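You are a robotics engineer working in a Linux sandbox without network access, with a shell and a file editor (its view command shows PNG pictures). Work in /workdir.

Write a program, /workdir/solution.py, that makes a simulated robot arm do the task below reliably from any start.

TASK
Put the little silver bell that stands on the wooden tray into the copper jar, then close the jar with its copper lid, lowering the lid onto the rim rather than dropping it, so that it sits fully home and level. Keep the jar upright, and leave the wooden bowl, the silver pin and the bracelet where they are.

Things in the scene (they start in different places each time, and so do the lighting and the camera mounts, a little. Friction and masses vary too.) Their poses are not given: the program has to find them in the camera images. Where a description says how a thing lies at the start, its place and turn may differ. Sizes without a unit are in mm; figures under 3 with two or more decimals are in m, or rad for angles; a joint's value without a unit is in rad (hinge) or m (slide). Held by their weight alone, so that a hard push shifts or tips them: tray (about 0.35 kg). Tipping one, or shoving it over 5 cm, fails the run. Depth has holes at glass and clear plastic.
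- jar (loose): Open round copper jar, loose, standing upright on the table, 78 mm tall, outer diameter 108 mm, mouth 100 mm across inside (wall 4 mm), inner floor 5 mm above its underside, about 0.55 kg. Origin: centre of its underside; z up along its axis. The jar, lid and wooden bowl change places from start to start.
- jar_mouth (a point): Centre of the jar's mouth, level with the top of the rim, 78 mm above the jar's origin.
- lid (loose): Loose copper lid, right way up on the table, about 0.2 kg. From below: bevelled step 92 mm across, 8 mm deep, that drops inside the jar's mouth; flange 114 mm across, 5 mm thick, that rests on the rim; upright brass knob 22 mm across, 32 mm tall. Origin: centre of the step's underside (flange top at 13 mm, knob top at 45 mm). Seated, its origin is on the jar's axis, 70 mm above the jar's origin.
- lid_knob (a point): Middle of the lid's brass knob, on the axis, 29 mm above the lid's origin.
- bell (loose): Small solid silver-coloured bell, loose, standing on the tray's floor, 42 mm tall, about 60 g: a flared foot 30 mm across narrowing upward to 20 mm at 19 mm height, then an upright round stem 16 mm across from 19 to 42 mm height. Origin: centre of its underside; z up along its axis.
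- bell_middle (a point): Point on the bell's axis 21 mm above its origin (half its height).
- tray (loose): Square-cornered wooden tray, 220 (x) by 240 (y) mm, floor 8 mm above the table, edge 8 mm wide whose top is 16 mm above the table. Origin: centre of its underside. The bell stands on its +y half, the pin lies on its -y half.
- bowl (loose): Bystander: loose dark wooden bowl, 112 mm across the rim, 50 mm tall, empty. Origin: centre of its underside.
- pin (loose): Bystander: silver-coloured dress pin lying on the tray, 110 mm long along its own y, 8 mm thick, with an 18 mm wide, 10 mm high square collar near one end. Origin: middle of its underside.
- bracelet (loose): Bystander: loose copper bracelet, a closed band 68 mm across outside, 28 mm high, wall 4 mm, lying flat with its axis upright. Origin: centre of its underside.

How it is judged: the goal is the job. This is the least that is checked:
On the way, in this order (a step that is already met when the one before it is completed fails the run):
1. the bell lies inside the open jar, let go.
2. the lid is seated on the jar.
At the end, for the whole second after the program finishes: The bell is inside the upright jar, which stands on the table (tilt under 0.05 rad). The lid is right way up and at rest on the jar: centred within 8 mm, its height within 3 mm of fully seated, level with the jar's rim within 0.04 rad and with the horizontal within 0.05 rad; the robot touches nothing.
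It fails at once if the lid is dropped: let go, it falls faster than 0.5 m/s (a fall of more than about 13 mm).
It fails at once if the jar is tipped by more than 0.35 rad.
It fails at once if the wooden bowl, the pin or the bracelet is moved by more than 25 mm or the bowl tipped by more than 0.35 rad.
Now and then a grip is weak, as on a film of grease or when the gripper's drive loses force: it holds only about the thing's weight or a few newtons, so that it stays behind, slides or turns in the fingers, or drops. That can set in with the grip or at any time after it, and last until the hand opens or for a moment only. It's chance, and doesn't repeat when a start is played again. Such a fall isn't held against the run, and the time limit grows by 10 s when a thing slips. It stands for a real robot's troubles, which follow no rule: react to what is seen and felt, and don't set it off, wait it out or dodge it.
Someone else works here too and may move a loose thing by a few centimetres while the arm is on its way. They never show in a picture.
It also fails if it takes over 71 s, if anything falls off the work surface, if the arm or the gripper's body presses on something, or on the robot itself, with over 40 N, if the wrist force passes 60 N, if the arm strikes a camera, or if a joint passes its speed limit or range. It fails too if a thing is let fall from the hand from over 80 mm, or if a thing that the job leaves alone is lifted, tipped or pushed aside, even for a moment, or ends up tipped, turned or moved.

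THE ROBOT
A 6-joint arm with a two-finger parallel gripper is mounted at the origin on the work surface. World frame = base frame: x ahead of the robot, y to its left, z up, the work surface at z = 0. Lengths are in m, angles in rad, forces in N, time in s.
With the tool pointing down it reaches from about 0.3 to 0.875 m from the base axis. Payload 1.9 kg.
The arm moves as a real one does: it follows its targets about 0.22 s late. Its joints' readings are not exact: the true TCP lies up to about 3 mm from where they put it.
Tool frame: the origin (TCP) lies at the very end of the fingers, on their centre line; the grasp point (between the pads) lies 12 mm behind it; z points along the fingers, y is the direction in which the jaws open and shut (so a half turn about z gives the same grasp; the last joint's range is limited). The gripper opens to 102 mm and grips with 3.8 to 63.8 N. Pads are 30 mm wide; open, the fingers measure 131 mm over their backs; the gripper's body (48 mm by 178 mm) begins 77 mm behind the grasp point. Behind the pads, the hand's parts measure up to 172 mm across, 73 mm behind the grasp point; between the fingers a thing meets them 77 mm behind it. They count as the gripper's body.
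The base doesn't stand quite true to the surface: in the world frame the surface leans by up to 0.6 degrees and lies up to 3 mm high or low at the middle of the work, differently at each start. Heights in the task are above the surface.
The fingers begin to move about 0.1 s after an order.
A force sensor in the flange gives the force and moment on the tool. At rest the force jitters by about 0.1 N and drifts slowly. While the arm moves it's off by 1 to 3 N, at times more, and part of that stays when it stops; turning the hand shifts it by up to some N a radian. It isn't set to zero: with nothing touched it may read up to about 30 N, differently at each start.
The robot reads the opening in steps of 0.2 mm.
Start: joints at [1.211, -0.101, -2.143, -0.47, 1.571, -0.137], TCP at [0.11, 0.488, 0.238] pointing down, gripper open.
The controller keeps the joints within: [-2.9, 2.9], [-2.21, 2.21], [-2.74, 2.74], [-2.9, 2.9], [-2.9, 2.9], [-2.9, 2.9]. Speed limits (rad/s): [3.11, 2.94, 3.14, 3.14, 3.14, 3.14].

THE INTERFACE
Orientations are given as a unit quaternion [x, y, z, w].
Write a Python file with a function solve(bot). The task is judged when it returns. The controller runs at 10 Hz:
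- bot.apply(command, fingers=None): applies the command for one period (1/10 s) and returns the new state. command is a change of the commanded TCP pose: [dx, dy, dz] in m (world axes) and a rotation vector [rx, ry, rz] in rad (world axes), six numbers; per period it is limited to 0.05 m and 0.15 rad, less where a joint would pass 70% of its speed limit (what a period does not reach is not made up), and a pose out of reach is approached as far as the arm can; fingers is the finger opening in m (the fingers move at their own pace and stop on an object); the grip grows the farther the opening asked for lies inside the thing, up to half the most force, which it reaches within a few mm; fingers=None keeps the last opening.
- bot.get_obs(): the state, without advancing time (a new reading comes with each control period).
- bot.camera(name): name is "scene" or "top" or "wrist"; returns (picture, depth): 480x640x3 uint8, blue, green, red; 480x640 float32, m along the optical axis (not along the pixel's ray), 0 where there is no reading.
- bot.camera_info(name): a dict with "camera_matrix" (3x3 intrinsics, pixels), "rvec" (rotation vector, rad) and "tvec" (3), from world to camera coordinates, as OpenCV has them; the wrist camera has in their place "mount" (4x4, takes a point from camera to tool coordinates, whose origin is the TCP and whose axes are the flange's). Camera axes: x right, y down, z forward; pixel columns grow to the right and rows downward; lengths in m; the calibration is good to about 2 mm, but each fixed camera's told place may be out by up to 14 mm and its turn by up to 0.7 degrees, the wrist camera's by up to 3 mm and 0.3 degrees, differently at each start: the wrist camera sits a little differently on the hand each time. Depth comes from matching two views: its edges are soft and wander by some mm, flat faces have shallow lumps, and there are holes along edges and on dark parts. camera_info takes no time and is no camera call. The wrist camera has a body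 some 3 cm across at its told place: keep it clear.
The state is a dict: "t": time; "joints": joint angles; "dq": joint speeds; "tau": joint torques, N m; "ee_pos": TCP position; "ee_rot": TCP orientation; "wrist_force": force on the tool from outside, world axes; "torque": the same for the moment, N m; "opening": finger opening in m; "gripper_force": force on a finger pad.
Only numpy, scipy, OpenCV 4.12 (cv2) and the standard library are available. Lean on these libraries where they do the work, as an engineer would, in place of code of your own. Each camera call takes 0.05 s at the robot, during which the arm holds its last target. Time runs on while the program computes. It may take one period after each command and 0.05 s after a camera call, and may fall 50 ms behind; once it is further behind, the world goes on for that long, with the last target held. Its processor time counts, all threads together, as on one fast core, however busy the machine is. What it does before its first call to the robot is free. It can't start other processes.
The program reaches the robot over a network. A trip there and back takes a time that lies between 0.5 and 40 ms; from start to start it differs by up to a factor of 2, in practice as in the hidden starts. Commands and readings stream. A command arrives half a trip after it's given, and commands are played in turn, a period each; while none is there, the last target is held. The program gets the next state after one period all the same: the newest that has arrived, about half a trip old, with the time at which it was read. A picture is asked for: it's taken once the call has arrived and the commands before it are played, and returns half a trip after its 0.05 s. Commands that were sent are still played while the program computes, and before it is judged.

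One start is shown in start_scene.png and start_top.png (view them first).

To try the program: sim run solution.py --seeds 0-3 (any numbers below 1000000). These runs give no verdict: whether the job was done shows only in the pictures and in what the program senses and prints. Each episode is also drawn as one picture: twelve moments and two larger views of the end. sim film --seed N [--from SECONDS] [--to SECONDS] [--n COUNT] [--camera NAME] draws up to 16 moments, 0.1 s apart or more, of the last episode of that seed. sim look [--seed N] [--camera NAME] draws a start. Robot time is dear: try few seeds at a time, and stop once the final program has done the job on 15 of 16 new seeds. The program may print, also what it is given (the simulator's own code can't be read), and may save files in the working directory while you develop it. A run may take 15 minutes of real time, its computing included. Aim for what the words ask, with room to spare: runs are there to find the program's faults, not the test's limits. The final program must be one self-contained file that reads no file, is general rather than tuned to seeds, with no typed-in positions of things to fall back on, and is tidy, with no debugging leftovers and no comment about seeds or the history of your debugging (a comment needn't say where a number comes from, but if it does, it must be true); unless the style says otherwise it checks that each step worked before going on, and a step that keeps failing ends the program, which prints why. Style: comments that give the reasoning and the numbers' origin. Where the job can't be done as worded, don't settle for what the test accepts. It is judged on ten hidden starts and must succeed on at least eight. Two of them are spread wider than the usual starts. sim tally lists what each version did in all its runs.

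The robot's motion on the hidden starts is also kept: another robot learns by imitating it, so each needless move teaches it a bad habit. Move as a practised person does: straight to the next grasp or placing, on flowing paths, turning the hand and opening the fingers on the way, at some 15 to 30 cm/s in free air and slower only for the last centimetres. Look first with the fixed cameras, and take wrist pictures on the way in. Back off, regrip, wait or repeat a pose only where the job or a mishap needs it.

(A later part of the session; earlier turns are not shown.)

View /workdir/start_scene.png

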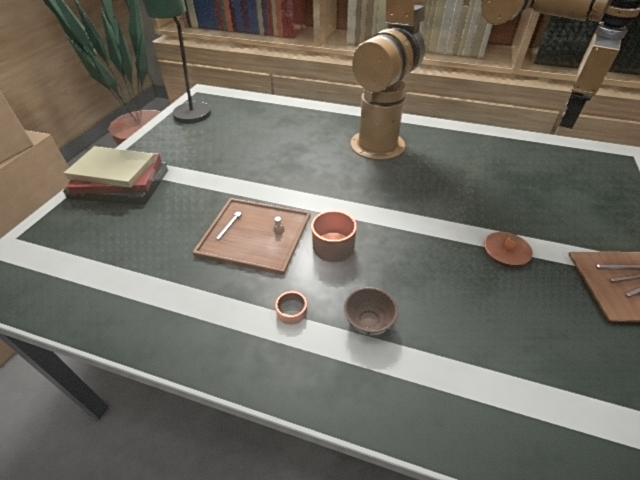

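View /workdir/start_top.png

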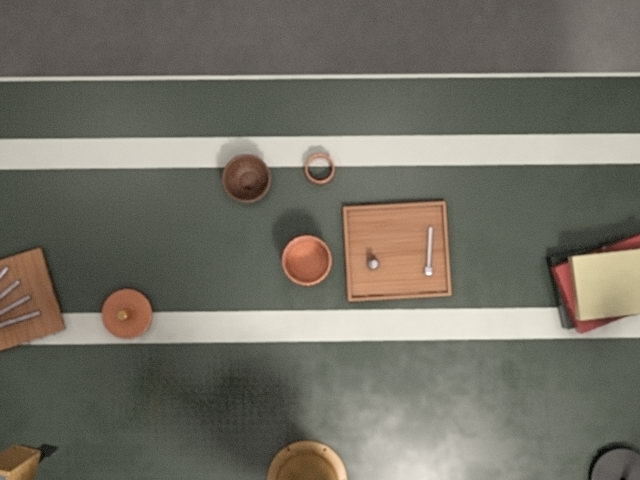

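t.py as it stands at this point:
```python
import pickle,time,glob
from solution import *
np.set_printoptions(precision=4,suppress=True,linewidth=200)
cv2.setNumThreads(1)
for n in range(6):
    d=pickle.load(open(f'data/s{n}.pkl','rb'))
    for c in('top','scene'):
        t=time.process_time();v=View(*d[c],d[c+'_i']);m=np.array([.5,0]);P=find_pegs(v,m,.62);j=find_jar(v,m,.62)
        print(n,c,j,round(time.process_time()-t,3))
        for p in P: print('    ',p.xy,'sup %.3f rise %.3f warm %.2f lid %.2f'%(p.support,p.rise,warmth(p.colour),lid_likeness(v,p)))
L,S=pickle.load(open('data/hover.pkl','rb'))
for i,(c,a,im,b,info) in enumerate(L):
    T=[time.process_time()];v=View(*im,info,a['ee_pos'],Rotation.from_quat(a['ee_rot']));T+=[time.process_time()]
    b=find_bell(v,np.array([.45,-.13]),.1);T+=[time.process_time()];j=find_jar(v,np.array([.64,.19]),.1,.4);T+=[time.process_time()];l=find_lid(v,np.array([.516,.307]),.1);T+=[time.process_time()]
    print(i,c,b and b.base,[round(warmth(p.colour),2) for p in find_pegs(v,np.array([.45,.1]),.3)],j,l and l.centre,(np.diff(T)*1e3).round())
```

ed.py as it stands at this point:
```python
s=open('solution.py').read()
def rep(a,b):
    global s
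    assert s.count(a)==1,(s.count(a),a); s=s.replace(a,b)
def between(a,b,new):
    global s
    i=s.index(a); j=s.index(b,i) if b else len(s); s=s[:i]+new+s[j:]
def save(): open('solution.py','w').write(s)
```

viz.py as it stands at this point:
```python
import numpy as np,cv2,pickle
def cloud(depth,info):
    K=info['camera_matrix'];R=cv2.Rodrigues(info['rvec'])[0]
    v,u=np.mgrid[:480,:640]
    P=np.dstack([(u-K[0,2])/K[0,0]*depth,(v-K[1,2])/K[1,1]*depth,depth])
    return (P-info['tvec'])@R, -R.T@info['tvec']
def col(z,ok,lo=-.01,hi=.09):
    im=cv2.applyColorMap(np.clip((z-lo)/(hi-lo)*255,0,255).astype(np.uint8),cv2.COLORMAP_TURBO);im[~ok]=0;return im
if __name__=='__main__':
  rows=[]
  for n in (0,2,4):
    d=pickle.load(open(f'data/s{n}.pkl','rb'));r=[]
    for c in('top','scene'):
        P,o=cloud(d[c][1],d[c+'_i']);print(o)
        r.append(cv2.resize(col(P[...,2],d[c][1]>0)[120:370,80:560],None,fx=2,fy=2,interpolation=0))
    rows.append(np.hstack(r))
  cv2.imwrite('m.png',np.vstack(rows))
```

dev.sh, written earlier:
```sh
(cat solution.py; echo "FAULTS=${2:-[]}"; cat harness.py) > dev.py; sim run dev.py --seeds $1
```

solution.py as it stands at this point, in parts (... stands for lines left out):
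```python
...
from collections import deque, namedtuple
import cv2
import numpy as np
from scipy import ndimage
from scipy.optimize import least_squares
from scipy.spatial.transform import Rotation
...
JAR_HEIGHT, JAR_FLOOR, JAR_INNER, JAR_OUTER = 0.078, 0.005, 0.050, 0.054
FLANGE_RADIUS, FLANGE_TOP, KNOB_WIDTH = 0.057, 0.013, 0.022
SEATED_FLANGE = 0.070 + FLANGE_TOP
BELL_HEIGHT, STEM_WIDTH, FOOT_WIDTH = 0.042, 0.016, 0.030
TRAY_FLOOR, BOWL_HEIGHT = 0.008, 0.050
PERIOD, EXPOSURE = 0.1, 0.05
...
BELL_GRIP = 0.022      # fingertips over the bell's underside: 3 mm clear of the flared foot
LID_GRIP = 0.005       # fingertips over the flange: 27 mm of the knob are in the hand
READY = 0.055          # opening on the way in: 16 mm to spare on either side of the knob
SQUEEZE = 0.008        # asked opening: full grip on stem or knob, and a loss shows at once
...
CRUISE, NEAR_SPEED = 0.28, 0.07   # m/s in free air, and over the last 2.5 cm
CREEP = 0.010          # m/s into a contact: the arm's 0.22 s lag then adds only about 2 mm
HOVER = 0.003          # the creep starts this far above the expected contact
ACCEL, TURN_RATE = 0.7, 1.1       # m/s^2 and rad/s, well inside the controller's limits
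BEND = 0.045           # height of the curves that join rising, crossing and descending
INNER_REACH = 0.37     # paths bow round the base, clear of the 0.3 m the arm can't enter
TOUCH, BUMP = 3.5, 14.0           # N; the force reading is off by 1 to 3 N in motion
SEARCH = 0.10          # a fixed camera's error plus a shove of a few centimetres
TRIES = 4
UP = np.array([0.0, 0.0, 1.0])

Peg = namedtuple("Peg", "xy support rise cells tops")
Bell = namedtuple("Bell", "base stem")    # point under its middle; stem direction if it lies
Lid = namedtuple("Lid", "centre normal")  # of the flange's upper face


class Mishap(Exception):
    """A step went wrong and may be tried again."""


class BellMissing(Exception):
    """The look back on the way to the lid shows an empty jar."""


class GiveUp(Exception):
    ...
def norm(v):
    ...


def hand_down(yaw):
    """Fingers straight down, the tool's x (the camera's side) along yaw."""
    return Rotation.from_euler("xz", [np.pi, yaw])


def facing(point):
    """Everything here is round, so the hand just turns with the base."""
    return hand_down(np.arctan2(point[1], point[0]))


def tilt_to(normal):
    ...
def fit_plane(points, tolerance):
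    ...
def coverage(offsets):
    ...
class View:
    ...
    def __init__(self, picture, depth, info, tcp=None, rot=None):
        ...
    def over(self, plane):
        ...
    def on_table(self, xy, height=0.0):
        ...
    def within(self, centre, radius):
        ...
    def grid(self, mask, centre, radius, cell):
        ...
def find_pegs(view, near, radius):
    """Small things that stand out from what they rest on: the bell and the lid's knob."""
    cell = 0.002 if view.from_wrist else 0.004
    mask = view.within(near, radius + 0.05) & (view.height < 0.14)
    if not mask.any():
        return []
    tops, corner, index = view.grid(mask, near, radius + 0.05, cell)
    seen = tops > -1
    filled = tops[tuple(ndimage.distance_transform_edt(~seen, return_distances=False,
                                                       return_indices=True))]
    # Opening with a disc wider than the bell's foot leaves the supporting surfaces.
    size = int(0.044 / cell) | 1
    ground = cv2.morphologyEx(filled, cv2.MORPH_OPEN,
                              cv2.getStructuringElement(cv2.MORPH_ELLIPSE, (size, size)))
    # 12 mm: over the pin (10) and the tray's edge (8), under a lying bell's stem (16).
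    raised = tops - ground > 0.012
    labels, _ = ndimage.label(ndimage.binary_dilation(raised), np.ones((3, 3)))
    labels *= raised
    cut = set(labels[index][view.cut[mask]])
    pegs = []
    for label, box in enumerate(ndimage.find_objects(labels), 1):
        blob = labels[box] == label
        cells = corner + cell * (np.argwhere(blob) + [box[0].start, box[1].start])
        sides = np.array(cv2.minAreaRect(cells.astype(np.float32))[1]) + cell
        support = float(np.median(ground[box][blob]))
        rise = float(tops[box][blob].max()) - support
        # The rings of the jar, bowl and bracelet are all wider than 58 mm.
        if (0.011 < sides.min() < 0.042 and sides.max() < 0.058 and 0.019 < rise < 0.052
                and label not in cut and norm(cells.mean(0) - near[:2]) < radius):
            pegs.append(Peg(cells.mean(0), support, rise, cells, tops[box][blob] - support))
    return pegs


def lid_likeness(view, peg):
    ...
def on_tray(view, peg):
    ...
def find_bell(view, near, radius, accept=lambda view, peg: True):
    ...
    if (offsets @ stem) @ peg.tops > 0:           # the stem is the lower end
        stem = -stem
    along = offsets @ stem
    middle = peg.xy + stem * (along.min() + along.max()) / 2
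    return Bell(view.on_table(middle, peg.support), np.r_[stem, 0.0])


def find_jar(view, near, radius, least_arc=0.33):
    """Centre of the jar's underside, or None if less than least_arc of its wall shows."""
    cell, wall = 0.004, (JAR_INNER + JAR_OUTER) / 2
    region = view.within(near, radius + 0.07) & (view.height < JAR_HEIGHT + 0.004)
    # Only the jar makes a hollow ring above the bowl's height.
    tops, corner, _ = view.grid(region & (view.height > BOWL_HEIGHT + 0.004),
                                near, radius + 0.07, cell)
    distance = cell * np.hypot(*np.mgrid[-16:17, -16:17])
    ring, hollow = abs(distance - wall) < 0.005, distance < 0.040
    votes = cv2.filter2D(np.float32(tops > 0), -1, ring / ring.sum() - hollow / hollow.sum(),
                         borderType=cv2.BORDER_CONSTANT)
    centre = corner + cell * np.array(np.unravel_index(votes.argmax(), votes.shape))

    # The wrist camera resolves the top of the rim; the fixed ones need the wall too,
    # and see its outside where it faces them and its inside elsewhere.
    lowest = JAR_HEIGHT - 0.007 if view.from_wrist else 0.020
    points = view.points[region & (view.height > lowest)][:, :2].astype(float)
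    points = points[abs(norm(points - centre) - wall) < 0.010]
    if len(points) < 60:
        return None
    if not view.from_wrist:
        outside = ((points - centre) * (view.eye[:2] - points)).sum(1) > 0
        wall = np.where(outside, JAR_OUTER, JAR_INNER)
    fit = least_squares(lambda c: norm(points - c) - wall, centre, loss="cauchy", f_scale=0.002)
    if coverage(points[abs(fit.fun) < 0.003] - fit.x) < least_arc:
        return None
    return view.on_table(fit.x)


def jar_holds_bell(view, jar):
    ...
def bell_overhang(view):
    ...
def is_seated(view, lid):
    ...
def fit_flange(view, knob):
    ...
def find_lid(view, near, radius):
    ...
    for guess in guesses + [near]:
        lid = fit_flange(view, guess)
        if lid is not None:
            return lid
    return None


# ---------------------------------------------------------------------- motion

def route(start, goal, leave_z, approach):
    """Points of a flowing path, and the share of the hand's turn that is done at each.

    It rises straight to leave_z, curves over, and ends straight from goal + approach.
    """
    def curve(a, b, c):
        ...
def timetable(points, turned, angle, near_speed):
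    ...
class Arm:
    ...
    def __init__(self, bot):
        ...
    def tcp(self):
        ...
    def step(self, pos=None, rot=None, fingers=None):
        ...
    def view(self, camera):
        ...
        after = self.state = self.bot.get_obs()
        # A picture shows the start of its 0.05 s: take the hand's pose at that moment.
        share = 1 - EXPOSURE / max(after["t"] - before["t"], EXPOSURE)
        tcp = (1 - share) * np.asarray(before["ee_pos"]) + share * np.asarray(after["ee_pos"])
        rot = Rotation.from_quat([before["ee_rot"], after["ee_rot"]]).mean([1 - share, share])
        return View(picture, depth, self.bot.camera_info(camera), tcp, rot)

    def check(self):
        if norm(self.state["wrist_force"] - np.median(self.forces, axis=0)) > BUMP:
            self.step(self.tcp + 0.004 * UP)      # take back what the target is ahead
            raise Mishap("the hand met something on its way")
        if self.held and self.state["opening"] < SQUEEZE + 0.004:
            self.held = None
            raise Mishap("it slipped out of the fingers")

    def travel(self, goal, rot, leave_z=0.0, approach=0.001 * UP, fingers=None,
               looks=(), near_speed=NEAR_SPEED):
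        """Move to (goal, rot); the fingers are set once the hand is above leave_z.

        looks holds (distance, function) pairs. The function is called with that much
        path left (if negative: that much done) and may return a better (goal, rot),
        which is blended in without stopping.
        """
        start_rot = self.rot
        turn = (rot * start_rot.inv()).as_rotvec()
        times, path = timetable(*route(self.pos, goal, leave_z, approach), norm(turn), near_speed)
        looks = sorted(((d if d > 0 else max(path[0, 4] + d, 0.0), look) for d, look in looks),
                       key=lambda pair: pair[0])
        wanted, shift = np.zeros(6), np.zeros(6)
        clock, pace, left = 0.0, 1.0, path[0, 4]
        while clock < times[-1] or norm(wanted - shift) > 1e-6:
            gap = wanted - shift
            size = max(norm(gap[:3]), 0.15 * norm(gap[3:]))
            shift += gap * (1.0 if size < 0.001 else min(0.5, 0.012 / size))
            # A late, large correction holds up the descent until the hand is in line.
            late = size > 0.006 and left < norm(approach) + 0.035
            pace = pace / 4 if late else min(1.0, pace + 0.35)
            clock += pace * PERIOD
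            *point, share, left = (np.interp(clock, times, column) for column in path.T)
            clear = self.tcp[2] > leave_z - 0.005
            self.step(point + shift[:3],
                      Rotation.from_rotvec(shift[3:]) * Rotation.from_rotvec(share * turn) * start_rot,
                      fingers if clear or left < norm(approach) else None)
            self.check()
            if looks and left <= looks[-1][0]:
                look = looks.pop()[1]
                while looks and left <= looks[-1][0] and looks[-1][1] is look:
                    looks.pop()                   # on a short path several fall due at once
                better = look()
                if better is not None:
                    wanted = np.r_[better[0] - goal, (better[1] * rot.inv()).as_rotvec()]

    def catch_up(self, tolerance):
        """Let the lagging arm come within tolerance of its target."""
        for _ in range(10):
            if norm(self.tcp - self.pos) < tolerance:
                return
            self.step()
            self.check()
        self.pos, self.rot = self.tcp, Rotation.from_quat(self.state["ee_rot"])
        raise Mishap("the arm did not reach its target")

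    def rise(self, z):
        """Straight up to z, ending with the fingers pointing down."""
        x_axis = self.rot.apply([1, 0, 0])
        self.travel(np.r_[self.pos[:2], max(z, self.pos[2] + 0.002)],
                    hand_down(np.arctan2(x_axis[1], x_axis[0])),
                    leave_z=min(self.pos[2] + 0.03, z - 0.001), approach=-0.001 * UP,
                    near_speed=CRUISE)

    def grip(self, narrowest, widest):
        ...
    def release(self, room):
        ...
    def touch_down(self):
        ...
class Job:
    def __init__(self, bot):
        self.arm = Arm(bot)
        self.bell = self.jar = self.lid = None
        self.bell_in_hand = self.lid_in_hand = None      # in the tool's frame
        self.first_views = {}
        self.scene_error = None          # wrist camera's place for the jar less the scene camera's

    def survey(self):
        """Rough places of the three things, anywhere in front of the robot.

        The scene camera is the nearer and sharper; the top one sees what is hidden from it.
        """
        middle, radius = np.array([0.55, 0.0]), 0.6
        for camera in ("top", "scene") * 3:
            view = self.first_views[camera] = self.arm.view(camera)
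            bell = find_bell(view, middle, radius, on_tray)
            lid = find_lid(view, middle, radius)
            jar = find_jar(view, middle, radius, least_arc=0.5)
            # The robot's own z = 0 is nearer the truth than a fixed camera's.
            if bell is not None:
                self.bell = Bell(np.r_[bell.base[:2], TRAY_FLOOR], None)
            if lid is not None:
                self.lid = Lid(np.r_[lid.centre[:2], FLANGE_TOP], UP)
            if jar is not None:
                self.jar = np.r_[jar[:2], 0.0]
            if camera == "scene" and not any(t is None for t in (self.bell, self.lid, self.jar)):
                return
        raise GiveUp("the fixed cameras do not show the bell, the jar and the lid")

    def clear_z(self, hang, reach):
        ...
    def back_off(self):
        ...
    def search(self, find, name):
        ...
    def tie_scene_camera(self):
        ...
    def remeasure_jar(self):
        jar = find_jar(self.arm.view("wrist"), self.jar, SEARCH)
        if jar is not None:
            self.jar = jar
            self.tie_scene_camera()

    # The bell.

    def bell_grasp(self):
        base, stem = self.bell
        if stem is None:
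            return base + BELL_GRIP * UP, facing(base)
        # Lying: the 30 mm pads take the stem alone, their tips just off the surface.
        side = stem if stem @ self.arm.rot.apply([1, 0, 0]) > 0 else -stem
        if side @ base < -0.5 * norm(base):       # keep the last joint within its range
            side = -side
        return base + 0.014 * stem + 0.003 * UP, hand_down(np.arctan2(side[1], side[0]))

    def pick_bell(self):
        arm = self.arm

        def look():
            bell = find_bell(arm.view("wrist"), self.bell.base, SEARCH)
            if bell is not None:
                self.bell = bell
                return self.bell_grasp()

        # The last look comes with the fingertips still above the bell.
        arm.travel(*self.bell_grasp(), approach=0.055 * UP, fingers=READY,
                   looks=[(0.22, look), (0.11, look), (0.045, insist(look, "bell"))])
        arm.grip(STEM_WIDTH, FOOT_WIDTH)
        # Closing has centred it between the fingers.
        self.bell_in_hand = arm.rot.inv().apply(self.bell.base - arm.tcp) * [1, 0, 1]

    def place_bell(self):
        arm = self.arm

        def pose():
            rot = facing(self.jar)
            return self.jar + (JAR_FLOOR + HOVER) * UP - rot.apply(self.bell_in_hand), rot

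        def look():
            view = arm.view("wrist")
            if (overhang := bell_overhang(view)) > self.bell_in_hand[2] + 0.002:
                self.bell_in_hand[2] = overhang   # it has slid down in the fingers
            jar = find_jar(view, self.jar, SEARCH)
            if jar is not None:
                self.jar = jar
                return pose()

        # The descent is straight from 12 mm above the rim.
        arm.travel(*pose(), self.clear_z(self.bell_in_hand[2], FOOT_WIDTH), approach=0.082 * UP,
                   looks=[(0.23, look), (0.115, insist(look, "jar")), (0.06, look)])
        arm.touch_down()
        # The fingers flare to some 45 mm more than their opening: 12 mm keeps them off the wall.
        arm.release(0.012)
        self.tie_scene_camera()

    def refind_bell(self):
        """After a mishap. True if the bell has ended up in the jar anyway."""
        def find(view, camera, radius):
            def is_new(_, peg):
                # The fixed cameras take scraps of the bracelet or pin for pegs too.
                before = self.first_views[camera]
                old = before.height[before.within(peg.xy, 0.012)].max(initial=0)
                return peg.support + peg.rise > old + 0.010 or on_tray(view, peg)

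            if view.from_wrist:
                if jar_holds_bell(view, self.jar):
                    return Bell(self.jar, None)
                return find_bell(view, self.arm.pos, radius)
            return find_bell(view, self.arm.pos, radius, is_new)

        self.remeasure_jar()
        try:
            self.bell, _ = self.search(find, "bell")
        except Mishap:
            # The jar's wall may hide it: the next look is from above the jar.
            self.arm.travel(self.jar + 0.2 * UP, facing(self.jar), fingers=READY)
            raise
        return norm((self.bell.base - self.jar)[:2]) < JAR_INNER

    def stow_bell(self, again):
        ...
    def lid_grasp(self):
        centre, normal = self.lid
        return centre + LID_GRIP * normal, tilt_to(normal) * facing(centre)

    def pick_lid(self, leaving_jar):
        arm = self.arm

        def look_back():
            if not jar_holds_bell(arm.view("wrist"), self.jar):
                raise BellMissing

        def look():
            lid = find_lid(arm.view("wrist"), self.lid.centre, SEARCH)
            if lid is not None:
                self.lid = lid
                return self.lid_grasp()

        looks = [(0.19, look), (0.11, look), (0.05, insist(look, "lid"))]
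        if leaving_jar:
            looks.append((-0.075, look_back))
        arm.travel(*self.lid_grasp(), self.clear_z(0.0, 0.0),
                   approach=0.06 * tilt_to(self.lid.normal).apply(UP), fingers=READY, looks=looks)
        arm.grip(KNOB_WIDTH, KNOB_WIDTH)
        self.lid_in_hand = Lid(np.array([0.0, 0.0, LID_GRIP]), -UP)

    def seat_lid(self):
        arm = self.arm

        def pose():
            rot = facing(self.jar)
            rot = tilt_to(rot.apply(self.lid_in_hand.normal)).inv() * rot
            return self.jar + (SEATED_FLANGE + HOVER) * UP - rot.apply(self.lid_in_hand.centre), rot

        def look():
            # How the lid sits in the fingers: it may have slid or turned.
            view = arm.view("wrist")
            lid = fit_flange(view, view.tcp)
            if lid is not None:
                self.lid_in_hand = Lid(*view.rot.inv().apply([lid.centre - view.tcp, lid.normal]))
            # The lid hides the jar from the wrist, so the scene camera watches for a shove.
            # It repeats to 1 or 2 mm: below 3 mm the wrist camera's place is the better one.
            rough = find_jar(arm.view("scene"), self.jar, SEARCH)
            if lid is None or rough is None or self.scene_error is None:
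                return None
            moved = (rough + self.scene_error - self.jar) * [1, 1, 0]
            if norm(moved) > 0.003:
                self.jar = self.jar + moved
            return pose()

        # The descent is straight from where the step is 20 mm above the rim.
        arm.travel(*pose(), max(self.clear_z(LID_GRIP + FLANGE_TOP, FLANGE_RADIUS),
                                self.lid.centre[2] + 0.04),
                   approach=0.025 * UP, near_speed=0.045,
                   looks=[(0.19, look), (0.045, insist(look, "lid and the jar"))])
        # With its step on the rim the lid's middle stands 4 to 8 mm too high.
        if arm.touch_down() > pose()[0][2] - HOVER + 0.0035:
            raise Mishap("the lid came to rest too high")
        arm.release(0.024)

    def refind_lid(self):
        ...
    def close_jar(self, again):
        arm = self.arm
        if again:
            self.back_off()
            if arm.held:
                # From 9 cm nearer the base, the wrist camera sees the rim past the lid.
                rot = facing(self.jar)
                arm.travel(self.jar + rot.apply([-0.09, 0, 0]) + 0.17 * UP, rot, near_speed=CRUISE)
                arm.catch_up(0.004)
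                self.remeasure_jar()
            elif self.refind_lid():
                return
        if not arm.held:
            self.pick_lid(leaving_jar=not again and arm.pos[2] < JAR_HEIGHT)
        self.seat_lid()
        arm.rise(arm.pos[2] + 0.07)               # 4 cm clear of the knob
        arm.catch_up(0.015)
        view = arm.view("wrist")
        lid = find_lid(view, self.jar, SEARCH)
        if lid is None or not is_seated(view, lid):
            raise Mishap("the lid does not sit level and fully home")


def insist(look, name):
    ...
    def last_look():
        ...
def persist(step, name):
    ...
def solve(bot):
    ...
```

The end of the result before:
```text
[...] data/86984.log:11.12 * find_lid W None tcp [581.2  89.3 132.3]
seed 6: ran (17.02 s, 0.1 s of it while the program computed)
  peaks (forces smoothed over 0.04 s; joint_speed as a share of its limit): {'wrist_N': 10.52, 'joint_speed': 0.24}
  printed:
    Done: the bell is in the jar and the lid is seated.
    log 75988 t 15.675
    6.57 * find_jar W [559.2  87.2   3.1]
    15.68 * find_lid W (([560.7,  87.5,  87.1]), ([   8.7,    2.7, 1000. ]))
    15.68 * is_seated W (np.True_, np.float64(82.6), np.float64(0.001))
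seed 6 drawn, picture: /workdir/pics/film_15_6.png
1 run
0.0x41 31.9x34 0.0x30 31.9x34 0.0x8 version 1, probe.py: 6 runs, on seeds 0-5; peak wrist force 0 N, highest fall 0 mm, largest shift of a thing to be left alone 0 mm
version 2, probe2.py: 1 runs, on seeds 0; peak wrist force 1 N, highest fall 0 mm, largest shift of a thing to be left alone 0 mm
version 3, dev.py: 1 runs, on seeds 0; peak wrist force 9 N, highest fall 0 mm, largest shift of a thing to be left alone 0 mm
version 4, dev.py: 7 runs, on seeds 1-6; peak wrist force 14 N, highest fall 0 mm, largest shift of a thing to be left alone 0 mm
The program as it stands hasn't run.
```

```bash
cd /workdir; cat > t.py <<'E'
import pickle,glob,sys
src=open('solution.py').read()
src=src.replace("        # The rings of the jar","        if rise>.024 and support<.014 and -.5<cells[0,1]<-.1 and len(cells)<150: print('     blob',cells.mean(0),sides,round(rise,3),round(support,3))\n        # The rings")
src=src.replace("    # The wrist camera resolves","    print('     vote',centre,votes.max())\n    # The")
exec(src)
np.set_printoptions(precision=3,suppress=True,linewidth=200)
for f in sorted(glob.glob('data/[0-9]*.pkl')):
  for c,a,im,info in pickle.load(open(f,'rb'))[:2]:
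    v=View(*im,info);m=np.array([.55,0]);b=find_bell(v,m,.6,on_tray);print(f,c,b and b.base,find_jar(v,m,.6,.5))
E
python3 t.py
```

```text
     blob [ 0.603 -0.268] [0.027 0.024] 0.036 0.006
     vote [ 0.396 -0.55 ] 0.26795244
data/33729.pkl top [ 0.602 -0.264  0.001] None
     blob [ 0.6   -0.273] [0.056 0.028] 0.042 0.007
     vote [0.632 0.066] 0.7548698
data/33729.pkl scene [ 0.603 -0.267  0.018] [0.633 0.064 0.01 ]
     blob [ 0.469 -0.318] [0.029 0.029] 0.04 0.005
     vote [0.56  0.334] 0.34313726
data/34610.pkl top [ 0.465 -0.315  0.002] [0.56  0.334 0.002]
     blob [ 0.481 -0.335] [0.038 0.021] 0.034 0.008
     vote [0.572 0.314] 0.7449695
data/34610.pkl scene [ 0.481 -0.338 -0.004] [ 0.571  0.314 -0.009]
     blob [ 0.45  -0.135] [0.033 0.033] 0.039 0.009
     vote [0.636 0.182] 0.30882353
data/47057.pkl top [ 0.45  -0.133  0.021] [0.636 0.185 0.013]
     blob [ 0.431 -0.136] [0.032 0.018] 0.03 0.01
     vote [0.616 0.182] 0.8088236
data/47057.pkl scene [ 0.427 -0.14   0.023] [0.619 0.181 0.016]
     blob [ 0.564 -0.33 ] [0.029 0.033] 0.033 0.008
     vote [0.532 0.334] 0.36764708
data/60237.pkl top [ 0.564 -0.33   0.011] [ 0.533  0.333 -0.001]
     blob [ 0.557 -0.316] [0.061 0.024] 0.038 0.008
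     vote [0.532 0.342] 0.77600455
data/60237.pkl scene None [ 0.531  0.341 -0.008]
     blob [ 0.651 -0.289] [0.028 0.024] 0.037 0.007
     vote [ 0.416 -0.554] 0.28084219
data/75158.pkl top [ 0.649 -0.286  0.002] None
     blob [ 0.657 -0.293] [0.052 0.026] 0.038 0.008
     vote [ 0.428 -0.014] 0.6991643
data/75158.pkl scene [ 0.663 -0.29   0.01 ] [ 0.429 -0.013  0.004]
     blob [ 0.445 -0.181] [0.028 0.032] 0.041 0.007
     vote [ 0.42  -0.566] 0.27765992
data/75988.pkl top [ 0.442 -0.18   0.015] None
     blob [ 0.437 -0.175] [0.061 0.024] 0.036 0.008
     vote [0.564 0.09 ] 0.71886855
data/75988.pkl scene None [0.563 0.088 0.   ]
     blob [ 0.499 -0.237] [0.033 0.024] 0.037 0.009
     vote [ 0.408 -0.562] 0.27282226
data/86984.pkl top [ 0.5   -0.235  0.014] None
     blob [ 0.479 -0.225] [0.059 0.028] 0.037 0.007
     vote [0.668 0.242] 0.81207013
data/86984.pkl scene None [ 0.67   0.242 -0.003]
```

```bash
cd /workdir; cat > e3.py <<'E'
from ed import *
rep('''        # The rings of the jar, bowl and bracelet are all wider than 58 mm.
        if (0.011 < sides.min() < 0.042 and sides.max() < 0.058 and''','''        if (0.011 < sides.min() < 0.042 and sides.max() < longest and''')
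rep('''    pegs = []
''','''    # The rings of the jar, bowl and bracelet are larger than this. The scene camera's slanting
    # view smears a peg along the line of sight.
    longest = 0.058 if view.from_wrist else 0.080
    pegs = []
''')
between("def find_jar","    centre = corner + cell * np.array(np.unravel",'''def find_jar(view, near, radius, hand_away=False):
    """Centre of the jar's underside, or None."""
    cell, wall = 0.004, (JAR_INNER + JAR_OUTER) / 2
    region = view.within(near, radius + 0.07)
    if not hand_away:                             # look underneath the hand and the lid
        region &= view.height < JAR_HEIGHT + 0.004
    # Only the jar makes a hollow ring above the bowl's height.
    tops, corner, _ = view.grid(region & (view.height > BOWL_HEIGHT + 0.003),
                                near, radius + 0.07, cell)
    distance = cell * np.hypot(*np.mgrid[-16:17, -16:17])
    ring, hollow = abs(distance - wall) < 0.005, distance < 0.040
    votes = cv2.filter2D(np.float32(tops > 0), -1, ring / ring.sum() - hollow / hollow.sum(),
                         borderType=cv2.BORDER_CONSTANT)
''')
rep("< least_arc:","< (0.5 if hand_away else 0.33):")
rep("least_arc=0.5","hand_away=True")
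rep('''    def check(self):
        if norm(self.state["wrist_force"] - np.median(self.forces, axis=0)) > BUMP:''','''    def check(self, limit=BUMP):
        """Raise a Mishap on a force over limit, or if the fingers have lost what they held."""
        if norm(self.state["wrist_force"] - np.median(self.forces, axis=0)) > limit:''')
rep('''            self.check()
            if looks''','''            self.check(BUMP if left > 0.02 else 2 * TOUCH)    # slow, the reading is steadier
            if looks''')
save()
E
python3 e3.py; sed -i 's/,.6,.5))/,.6,True))/' t.py; python3 t.py | grep pkl
sh dev.sh 1-2 "[(1,14,3)]"; sh dev.sh 3-4 "[(2,16,3)]"
```

```text
data/33729.pkl top [ 0.602 -0.264  0.001] None
data/33729.pkl scene [ 0.603 -0.267  0.018] [0.633 0.064 0.01 ]
data/34610.pkl top [ 0.465 -0.315  0.002] [0.56  0.334 0.002]
data/34610.pkl scene [ 0.481 -0.338 -0.004] [ 0.571  0.314 -0.009]
data/47057.pkl top [ 0.45  -0.133  0.021] [0.636 0.185 0.013]
data/47057.pkl scene [ 0.427 -0.14   0.023] [0.619 0.181 0.016]
data/60237.pkl top [ 0.564 -0.33   0.011] None
data/60237.pkl scene [ 0.564 -0.314  0.001] [ 0.531  0.341 -0.008]
data/75158.pkl top [ 0.649 -0.286  0.002] None
data/75158.pkl scene [ 0.663 -0.29   0.01 ] [ 0.429 -0.013  0.004]
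data/75988.pkl top [ 0.442 -0.18   0.015] None
data/75988.pkl scene [ 0.448 -0.173  0.008] [0.563 0.088 0.   ]
data/86984.pkl top [ 0.5   -0.235  0.014] [0.688 0.236 0.01 ]
data/86984.pkl scene [ 0.482 -0.222 -0.004] [ 0.67   0.242 -0.003]
seed 1: ran (24.61 s, 0.17 s of it while the program computed)
  peaks (forces smoothed over 0.04 s; joint_speed as a share of its limit): {'wrist_N': 7.25, 'joint_speed': 0.32}
  printed:
    putting the bell in: it slipped out of the fingers
    Done: the bell is in the jar and the lid is seated.
    log 34610 t 23.25
    13.83 * find_jar W [564.9 313.5   1.5]
    23.25 * find_lid W (([566.5, 314.5,  83.7]), ([  9.9,   5.1, 999.9]))
    23.25 * is_seated W (np.True_, np.float64(82.2), np.float64(0.002))
seed 2: ran (23.35 s, 0.16 s of it while the program computed)
  peaks (forces smoothed over 0.04 s; joint_speed as a share of its limit): {'wrist_N': 8.59, 'joint_speed': 0.24}; upsets: ['jar was moved 19 mm at 11.3 s']
  printed:
    putting the bell in: it slipped out of the fingers
    Done: the bell is in the jar and the lid is seated.
    log 86984 t 22.0
    12.28 * find_jar W [687.1 220.8   3.2]
    22.00 * find_lid W (([688.8, 221.3,  85.4]), ([  -6.5,    1.1, 1000. ]))
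    22.00 * is_seated W (np.True_, np.float64(82.1), np.float64(0.003))
seed 1 drawn, picture: /workdir/pics/film_17_1.png
seed 2 drawn, picture: /workdir/pics/film_17_2.png
2 run
seed 3: ran (23.47 s, 0.1 s of it while the program computed)
  peaks (forces smoothed over 0.04 s; joint_speed as a share of its limit): {'wrist_N': 9.48, 'joint_speed': 0.24}; upsets: ['jar was moved 25 mm at 7.3 s']
  printed:
    closing the jar: it slipped out of the fingers
    Done: the bell is in the jar and the lid is seated.
    log 60237 t 22.125
    8.56 * find_jar W [518.2 360.4   0.4]
    22.12 * find_lid W (([519.2, 361.1,  82.7]), ([  -8.2,   -0.9, 1000. ]))
    22.12 * is_seated W (np.True_, np.float64(82.4), np.float64(0.002))
seed 4: ran (17.7 s, 0.17 s of it while the program computed)
  peaks (forces smoothed over 0.04 s; joint_speed as a share of its limit): {'wrist_N': 54.01, 'joint_speed': 0.24}
  printed:
    putting the bell in: it slipped out of the fingers
    putting the bell in: it slipped out of the fingers
    putting the bell in: the hand met something on its way
    putting the bell in: the hand met something on its way
    Stopped: putting the bell in failed 4 times
    log 33729 t 16.3417
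    14.28 * find_jar W [637.6  62.5  -0.7]
    15.39 * find_bell W (([ 592.7, -119.2,    1. ]), ([-959.9, -280.4,    0. ]))
    15.74 * find_bell W (([ 592.1, -119. ,    1.9]), ([-963.7, -266.9,    0. ]))
seed 3 drawn, picture: /workdir/pics/film_19_3.png
seed 4 drawn, picture: /workdir/pics/film_19_4.png
2 run
```

```bash
cd /workdir; cp data/33729.pkl data/fail4.pk; grep '\*' data/33729.log | tail -n +7; awk '$1>12.2 && $1<13.7' data/33729.log; grep 'find_bell W' data/34610.log data/86984.log
cat > show.py <<'E'
import sys,pickle
from solution import *
from viz import col
P=[p for p in pickle.load(open(sys.argv[1],'rb')) if p[0]=='wrist'];T=[]
for t in map(float,sys.argv[2:]):
    c,a,im,info=min(P,key=lambda p:abs(p[1]['t']+.05-t));v=View(*im,info,a['ee_pos'],Rotation.from_quat(a['ee_rot']))
    T.append(np.vstack([im[0][:380],col(v.height,v.valid)[:380]]))
cv2.imwrite('m.png',np.hstack(T))
E
python3 show.py data/fail4.pk 7.9 14.3 15.74
```

View /workdir/m.png

```text
3.21 * find_bell W (([ 612.4, -267.9,    9.1]), None) tcp [ 507.1 -110.9  154.1]
3.67 * find_bell W (([ 611.4, -268.4,    8.7]), None) tcp [ 573.7 -209.3  140.2]
4.02 * find_bell W (([ 611.2, -268.3,    8.9]), None) tcp [ 606.2 -261.6  103.9]
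6.57 * find_jar W None tcp [ 612.7 -260.6  161.2]
6.62 * jar_holds_bell W False tcp [ 612.6 -260.4  164.7]
6.62 * find_bell W (([ 611.2, -266.8,    8.5]), None) tcp [ 612.6 -260.4  164.7]
6.87 * jar_holds_bell W False tcp [ 611.5 -259.8  168.2]
6.87 * find_bell W (([ 610.5, -267.5,    8.5]), None) tcp [ 611.5 -259.8  168.2]
7.02 * find_bell W (([ 610.6, -267.5,    8.4]), None) tcp [ 611.6 -259.8  169.1]
7.38 * find_bell W (([ 610.9, -267.2,    7.6]), None) tcp [ 612.7 -260.9  154.1]
7.72 * find_bell W (([ 611.1, -267.2,    8.9]), None) tcp [ 612.5 -265.3  114.3]
10.18 * bell_overhang W 39.70000076293945 tcp [ 623.4 -109.3  142. ]
10.18 * find_jar W [638.6  62.1  -0.1] tcp [ 623.4 -109.3  142. ]
11.03 * find_jar W [640.5  63.2   0.4] tcp [635.7  30.2 164.4]
11.07 * find_jar F [633.8  64.8  10.2] tcp [636.   30.6 166.2]
11.12 * jar_holds_bell W False tcp [636.3  30.9 167.9]
11.12 * find_bell W (([ 595. , -118. ,    2.3]), ([-948.3, -317.5,    0. ])) tcp [636.3  30.9 167.9]
11.38 * jar_holds_bell W False tcp [636.2  32.2 169.8]
11.38 * find_bell W (([ 595.5, -117.5,    2.8]), ([-958.2, -286.2,    0. ])) tcp [636.2  32.2 169.8]
11.83 * find_bell W None tcp [630.9  17.7 163.7]
12.28 * find_bell W None tcp [604.4 -62.6 130. ]
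12.63 * find_bell W (([ 592.2, -117.9,    2. ]), ([-959.9, -280.3,    0. ])) tcp [ 586.4 -115.4   78.1]
14.28 * find_jar W [637.6  62.5  -0.7] tcp [ 583.7 -123.   160.2]
14.33 * find_jar F [633.8  64.5  10.1] tcp [ 583.5 -122.9  164. ]
14.38 * jar_holds_bell W False tcp [ 583.2 -122.8  166.2]
14.38 * find_bell W (([ 593.6, -118.8,    1.6]), ([-963. , -269.6,    0. ])) tcp [ 583.2 -122.8  166.2]
14.64 * jar_holds_bell W False tcp [ 582.2 -122.4  168.3]
14.64 * find_bell W (([ 592.3, -119.4,    1.4]), ([-954.9, -297. ,    0. ])) tcp [ 582.2 -122.4  168.3]
14.84 * find_bell W (([ 592.4, -119.4,    1.2]), ([-953.2, -302.5,    0. ])) tcp [ 582.5 -122.5  169.5]
15.39 * find_bell W (([ 592.7, -119.2,    1. ]), ([-959.9, -280.4,    0. ])) tcp [ 581.1 -122.4  125.7]
15.74 * find_bell W (([ 592.1, -119. ,    1.9]), ([-963.7, -266.9,    0. ])) tcp [ 581.5 -123.2   83. ]
12.23 cmd [ 586.8 -108.2   95.9] v 28 tcp [604.4 -62.6 130. ] F [-6.3  3.2 -2.1] op 55.0 g 0.0
12.28 * find_bell W None tcp [604.4 -62.6 130. ]
12.38 cmd [ 582.8 -119.5   74.9] v 24 tcp [593.4 -93.  108.9] F [-6.3  1.2 -0.5] op 55.0 g 0.0
12.48 cmd [ 582.1 -121.5   53.4] v 22 tcp [ 589.2 -106.5   95.4] F [-6.7  2.3 -1.6] op 55.0 g 0.0
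12.58 cmd [ 582.1 -121.5   37.5] v 16 tcp [ 586.4 -115.4   78.1] F [-5.9  2.1 -1.7] op 55.0 g 0.0
12.63 * find_bell W (([ 592.2, -117.9,    2. ]), ([-959.9, -280.3,    0. ])) tcp [ 586.4 -115.4   78.1]
12.73 cmd [ 580.4 -121.7   28.1] v 10 tcp [ 582.6 -120.1   50.6] F [-6.   2.3 -2.9] op 55.0 g 0.0
12.83 cmd [ 579.6 -121.7   20.9] v 7 tcp [ 581.5 -121.    39.3] F [-5.4  2.2 -2.5] op 55.0 g 0.0
12.93 cmd [ 578.8 -121.8   13.7] v 7 tcp [ 581.1 -121.5   31.2] F [-6.8  2.1 -0.9] op 55.0 g 0.0
13.03 cmd [ 578.8 -121.8    7. ] v 7 tcp [ 580.4 -121.7   23.5] F [-6.2  2.6 -1.5] op 55.0 g 0.0
13.13 cmd [ 578.8 -121.8    5. ] v 2 tcp [ 582.6 -122.6   19.2] F [-14.5   8.7  35.3] op 55.0 g 18.5
13.23 cmd [ 582.6 -122.6   23.2] v 19 tcp [ 586.5 -123.9   18.9] F [-18.9  12.5  53.3] op 54.8 g 27.4
13.33 cmd [ 582.6 -122.6   26.8] v 4 tcp [ 586.  -123.9   19.4] F [-2.2  0.8 11.6] op 55.0 g 6.5
13.43 cmd [ 582.6 -122.6   37.2] v 10 tcp [ 582.5 -122.6   20.6] F [-6.4  3.5 -3.1] op 55.0 g 0.0
13.53 cmd [ 582.6 -122.6   54.7] v 17 tcp [ 581.8 -122.4   26.7] F [-6.4  2.4 -3.2] op 55.0 g 0.0
13.63 cmd [ 582.6 -122.6   79.2] v 24 tcp [ 581.9 -122.4   38. ] F [-6.4  3.5 -2.7] op 55.0 g 0.0
data/34610.log:3.37 * find_bell W (([ 475.7, -331.3,   10.3]), None) tcp [ 442.2 -173.6  155. ]
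data/34610.log:3.72 * find_bell W (([ 475.8, -331.2,   10.1]), None) tcp [ 458.2 -252.2  144.8]
data/34610.log:4.07 * find_bell W (([ 475.5, -332. ,   10.3]), None) tcp [ 472.1 -317.1  117.2]
data/34610.log:7.47 * find_bell W (([ 552. , -108.4,    1.8]), ([-487.3, -873.2,    0. ])) tcp [512.7 -87.2 165.9]
data/34610.log:7.72 * find_bell W (([ 551.9, -108.5,    1.6]), ([-472. , -881.6,    0. ])) tcp [511.8 -86.2 169.4]
data/34610.log:8.88 * find_bell W (([ 550.4, -109.6,    1.6]), ([-467.2, -884.1,    0. ])) tcp [ 528.3 -102.   127.5]
data/34610.log:9.53 * find_bell W (([ 549.7, -111.2,    1.8]), ([-478.1, -878.3,    0. ])) tcp [ 531.9 -107.   120.3]
data/34610.log:9.88 * find_bell W (([ 549.9, -111.6,    0.9]), ([-400.2, -916.4,    0. ])) tcp [ 541.8 -119.5   72.5]
data/86984.log:2.97 * find_bell W (([ 485.9, -234.7,    8.2]), None) tcp [427.4 -60.  156.6]
data/86984.log:3.42 * find_bell W (([ 485.5, -234.8,    7.3]), None) tcp [ 464.8 -171.2  140.1]
data/86984.log:3.77 * find_bell W (([ 486.2, -234.3,    7. ]), None) tcp [ 483.2 -228.5   99.1]
data/86984.log:7.12 * find_bell W (([ 520.5, -129.6,    2.3]), None) tcp [575.2  -5.4 169.3]
data/86984.log:7.38 * find_bell W (([ 520.5, -129.5,    2.2]), None) tcp [574.3  -4.9 169.8]
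data/86984.log:7.62 * find_bell W (([ 520.4, -129.5,    2.3]), None) tcp [574.2  -5.2 170.5]
data/86984.log:8.18 * find_bell W None tcp [545.1 -76.1 144.3]
data/86984.log:8.53 * find_bell W (([ 519.4, -128.9,    0.4]), None) tcp [ 524.4 -125.3   94.9]
```

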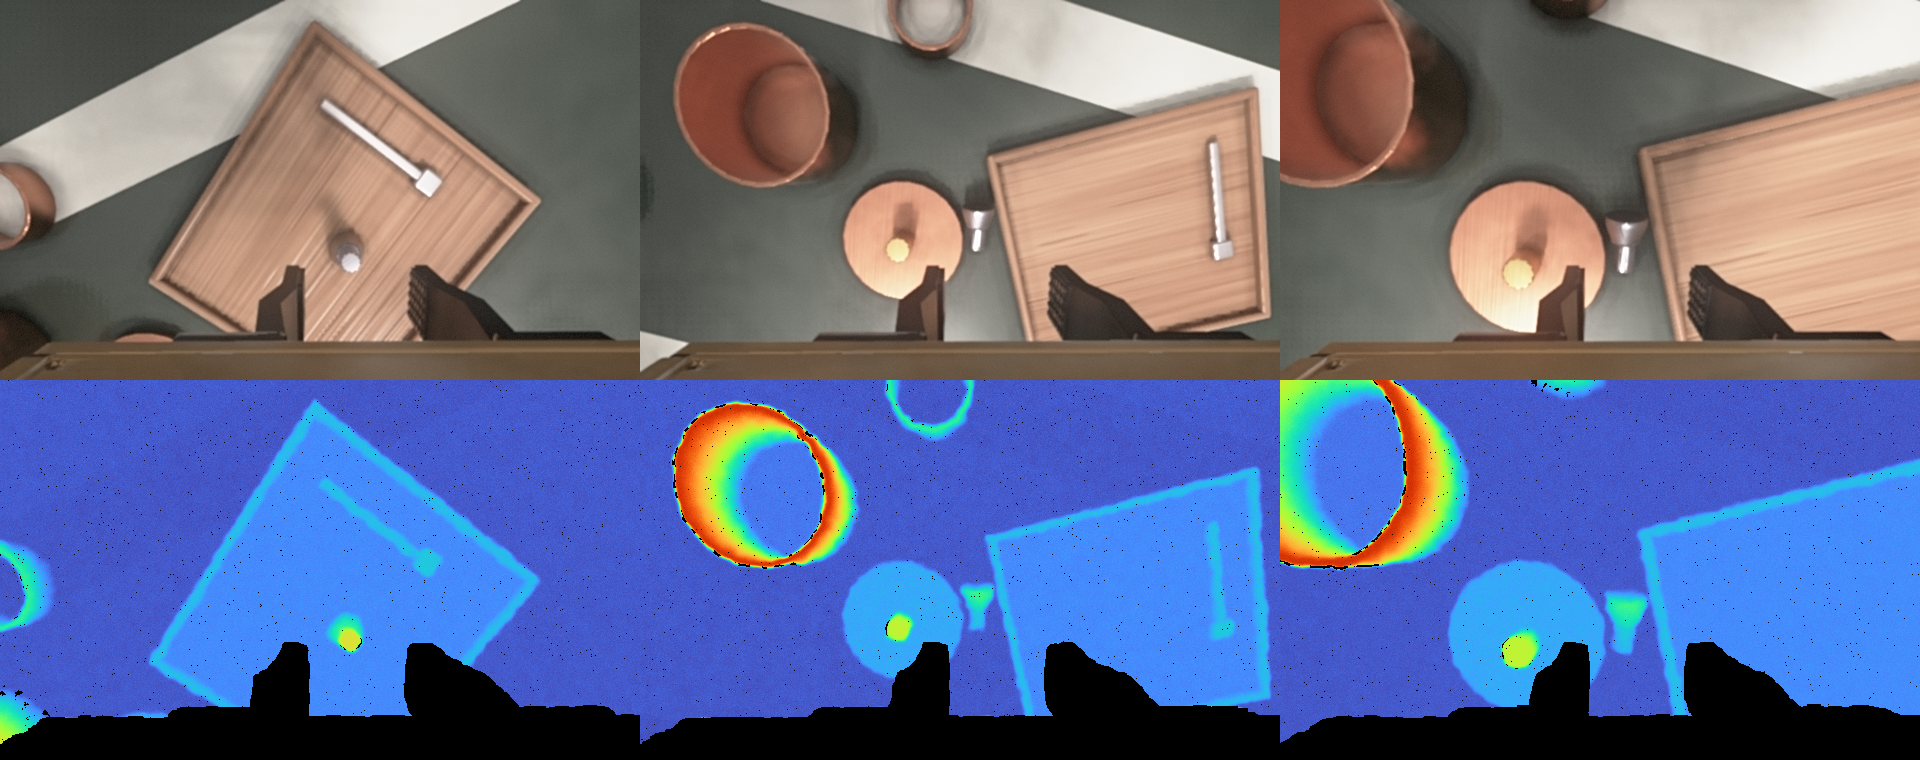

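```bash
cd /workdir; cat > e4.py <<'E'
from ed import *
rep('''

class Mishap''','''Goal = namedtuple("Goal", "pos rot fingers", defaults=[None])


class Mishap''')
rep('''# ---------------------------------------------------------------------- motion
''','''# ---------------------------------------------------------------------- grasps

def lowest_tips(obstacles, xy, yaw, opening):
    """The lowest z to which the open fingers can come down among the obstacle points."""
    x, y, _ = abs(hand_down(yaw).inv().apply(obstacles - np.r_[xy, 0])).T
    behind_pad = y - opening / 2
    # In the wrist pictures a finger is about 8 mm thick at its tip and flares to 22 mm some
    # 40 mm higher. 3 mm are added all round for the camera's mount.
    under = (x < 0.018) & (behind_pad > -0.003) & (behind_pad < 0.025)
    flare = np.interp(behind_pad[under], [0.011, 0.025], [0.0, 0.035])
    needed = np.sort(obstacles[under, 2] - flare)
    return needed[-5] + 0.002 if len(needed) >= 5 else -np.inf    # a few may be stray readings


def plan_bell_grasp(view, bell, yaw_now):
    """The roomiest grasp that fits, with little turning: a fallen bell may lie hemmed in."""
    base, stem = bell
    outward = np.arctan2(base[1], base[0])
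    points = view.points[view.within(base, 0.09)]
    offsets = (points - base)[:, :2]
    if stem is None:
        own = norm(offsets) < FOOT_WIDTH / 2 + 0.004
        # Options: place, turn, opening, and the least and greatest height of the fingertips.
        options = [(base, outward + turn, opening, BELL_GRIP, BELL_GRIP + 0.010)
                   for turn in np.radians([0, 30, -30, 60, -60, 90])
                   for opening in (READY, 0.040, 0.030)]
    else:
        along, aside = offsets @ stem[:2], offsets @ [-stem[1], stem[0]]
        own = (abs(along) < 0.025) & (abs(aside) < np.interp(along, [-0.021, 0.003], [0.019, 0.011]))
        # Of the two equal turns take the nearer, but keep the last joint within its range.
        yaw = np.arctan2(stem[1], stem[0])
        yaw += np.pi * np.round((np.clip(yaw_now, outward - 0.6, outward + 0.6) - yaw) / np.pi)
        # Best, the 30 mm pads take the stem alone; the thicker foot can be pinched higher up.
        options = ([(base + 0.014 * stem, yaw, opening, 0.003, 0.007)
                    for opening in (0.044, 0.034, 0.028, 0.025)]
                   + [(base - 0.012 * stem, yaw, 0.038, 0.011, 0.014)])

    def rate(place, yaw, opening, low, high):
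        tips = max(low, lowest_tips(points[~own], place[:2], yaw, opening) - base[2])
        cost = 50 * max(0.0, tips - high) + 3 * tips - opening + 0.03 * abs(yaw - yaw_now)
        return cost, Goal(place + tips * UP, hand_down(yaw), opening)

    return min((rate(*option) for option in options), key=lambda rated: rated[0])[1]


# ---------------------------------------------------------------------- motion
''')
rep('''def facing(''','''def yaw_of(rot):
    x_axis = rot.apply([1, 0, 0])
    return np.arctan2(x_axis[1], x_axis[0])


def facing(''')
between("    def travel(","        looks = sorted",'''    def travel(self, goal, leave_z=-np.inf, approach=0.001 * UP, looks=(), near_speed=NEAR_SPEED):
        """Move to the Goal; its fingers are set once the hand is above leave_z.

        looks holds (distance, function) pairs. The function is called with that much
        path left (if negative: that much done) and may return a better Goal, which is
        blended in without stopping.
        """
        pos, rot, fingers = goal
        start_rot = self.rot
        turn = (rot * start_rot.inv()).as_rotvec()
        times, path = timetable(*route(self.pos, pos, leave_z, approach), norm(turn), near_speed)
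''')
rep('''                    wanted = np.r_[better[0] - goal, (better[1] * rot.inv()).as_rotvec()]
''','''                    wanted = np.r_[better.pos - pos, (better.rot * rot.inv()).as_rotvec()]
                    fingers = better.fingers
''')
between("        x_axis = self.rot.apply","                    leave_z=min(",'''        self.travel(Goal(np.r_[self.pos[:2], max(z, self.pos[2] + 0.002)], hand_down(yaw_of(self.rot))),
''')
between("    def bell_grasp","        arm.grip(STEM",'''    def bell_outside_jar(self, view, near, radius):
        view.valid &= ~view.within(self.jar, JAR_OUTER + 0.004)   # it may lie against the wall
        return find_bell(view, near, radius)

    def pick_bell(self, again):
        arm = self.arm

        def look():
            view = arm.view("wrist")
            find = self.bell_outside_jar if again else find_bell
            bell = find(view, self.bell.base, SEARCH)
            if bell is not None:
                self.note_bell(bell, view)
                return self.bell_grasp

        # The last look comes with the fingertips still above the bell. A fallen bell may be
        # in a tight place, where a slow approach keeps any knock light.
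        arm.travel(self.bell_grasp, approach=(0.085 if again else 0.055) * UP,
                   near_speed=0.03 if again else NEAR_SPEED,
                   looks=[(0.22, look), (0.11, look), (0.045, insist(look, "bell"))])
''')
rep('''    def bell_outside_jar''','''    def note_bell(self, bell, view):
        self.bell = bell
        self.bell_grasp = Goal(bell.base + BELL_GRIP * UP, facing(bell.base), READY)
        if view.from_wrist:
            rot = self.bell_grasp.rot if bell.stem is None else self.arm.rot
            self.bell_grasp = plan_bell_grasp(view, bell, yaw_of(rot))

    def bell_outside_jar''')
rep("self.bell = Bell(np.r_[bell.base[:2], TRAY_FLOOR], None)","self.note_bell(Bell(np.r_[bell.base[:2], TRAY_FLOOR], None), view)")
rep("self.bell = self.jar = self.lid = None","self.bell = self.bell_grasp = self.jar = self.lid = None")
rep("return self.jar + (JAR_FLOOR + HOVER) * UP - rot.apply(self.bell_in_hand), rot","return Goal(self.jar + (JAR_FLOOR + HOVER) * UP - rot.apply(self.bell_in_hand), rot)")
rep("            return self.jar + (SEATED_FLANGE + HOVER) * UP - rot.apply(self.lid_in_hand.centre), rot","            flange = self.jar + (SEATED_FLANGE + HOVER) * UP\n            return Goal(flange - rot.apply(self.lid_in_hand.centre), rot)")
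rep("return centre + LID_GRIP * normal, tilt_to(normal) * facing(centre)","return Goal(centre + LID_GRIP * normal, tilt_to(normal) * facing(centre), READY)")
rep("*self.lid_grasp()","self.lid_grasp()");rep("fingers=READY, looks=looks","looks=looks")
rep("arm.travel(*pose(), self","arm.travel(pose(), self");rep("*pose(), max","pose(), max")
rep("self.jar + 0.2 * UP, facing(self.jar), fingers=READY)","Goal(self.jar + 0.2 * UP, facing(self.jar), READY))")
rep("arm.travel(self.jar + rot.apply([-0.09, 0, 0]) + 0.17 * UP, rot, near_speed=CRUISE)","arm.travel(Goal(self.jar + rot.apply([-0.09, 0, 0]) + 0.17 * UP, rot))")
rep("                return find_bell(view, self.arm.pos, radius)\n","                return self.bell_outside_jar(view, self.arm.pos, radius)\n")
rep('self.bell, _ = self.search(find, "bell")','self.note_bell(*self.search(find, "bell"))')
between("        # The fingers flare to some","        self.tie_scene_camera()\n\n    def refind",'''        # The fingers flare to some 45 mm more than their opening: keep them off the wall.
        arm.release(0.012 if arm.held < 0.024 else 0.007)
''')
rep("TRIES = 4","TRIES = 6              # at some 5 s a try, about what the time limit allows")
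rep('''    if not hand_away:                             # look''','''    if hand_away:                                 # leave out the robot's round base
        region &= ~view.within((0, 0), 0.2)
    else:                                         # look''')
save()
E
python3 e4.py; python3 t.py | grep -B1 'top.*None'
python3 - <<'E'
import pickle
from solution import *
np.set_printoptions(precision=4,suppress=True)
for c,a,im,info in pickle.load(open('data/fail4.pk','rb')):
    if c=='wrist':
        v=View(*im,info,a['ee_pos'],Rotation.from_quat(a['ee_rot']));b=find_bell(v,a['ee_pos'],.25)
        if b: g=plan_bell_grasp(v,b,yaw_of(v.rot if b.stem is not None else facing(b.base)));print(a['t'],b.base,g.pos-b.base,yaw_of(g.rot),g.fingers)
E
```

```text
     vote [ 0.396 -0.55 ] 0.2728544
data/33729.pkl top [ 0.602 -0.264  0.001] None
--
     vote [ 0.416 -0.55 ] 0.27272582
data/75158.pkl top [ 0.649 -0.286  0.002] None
--
     vote [ 0.424 -0.562] 0.28587273
data/75988.pkl top [ 0.442 -0.18   0.015] None
3.1583 [ 0.6121 -0.268   0.0091] [0.    0.    0.022] -0.41263090763340277 0.055
3.6083 [ 0.6105 -0.2663  0.009 ] [0.    0.    0.022] -0.4112701868312785 0.055
3.9667 [ 0.6112 -0.268   0.0089] [0.    0.    0.022] -0.4131703790312148 0.055
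6.5167 [ 0.6111 -0.2669  0.0085] [0.    0.    0.022] -0.41176249388733543 0.055
6.5667 [ 0.611  -0.2667  0.0084] [0.    0.    0.022] -0.4116069504991203 0.055
6.8167 [ 0.6106 -0.2676  0.0084] [0.    0.    0.022] -0.41306767967836483 0.055
6.9667 [ 0.6103 -0.2676  0.0084] [0.    0.    0.022] -0.41324534166360843 0.055
7.3167 [ 0.6114 -0.2671  0.0088] [0.    0.    0.022] -0.41186228255203694 0.055
7.675 [ 0.6112 -0.2671  0.0089] [0.    0.    0.022] -0.41197243741353673 0.055
10.975 [ 0.5956 -0.1181  0.0018] [0.0115 0.0035 0.0183] 0.29904097690521425 0.038
11.075 [ 0.5953 -0.1178  0.0026] [0.0114 0.0037 0.0176] 0.3129848159200575 0.038
11.325 [ 0.5951 -0.1176  0.0028] [0.0115 0.0033 0.0172] 0.27696757758359647 0.038
12.5833 [ 0.5919 -0.1178  0.0016] [0.0115 0.0033 0.0184] 0.278131257059231 0.038
14.2333 [ 0.5928 -0.1191  0.0011] [0.0114 0.0037 0.0187] 0.31075867149734065 0.038
14.3333 [ 0.5931 -0.119   0.0017] [0.0115 0.0033 0.018 ] 0.2806026168940234 0.038
14.5833 [ 0.5923 -0.1195  0.0016] [0.0114 0.0037 0.0181] 0.30946271076816156 0.038
14.7917 [ 0.5923 -0.1195  0.0011] [0.0115 0.0035 0.0186] 0.29272384974590976 0.038
15.3417 [ 0.5927 -0.119   0.0012] [0.0116 0.0032 0.0187] 0.27173623859268226 0.038
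15.6917 [ 0.5919 -0.1189  0.002 ] [0.0115 0.0033 0.018 ] 0.27610025335473853 0.038
```

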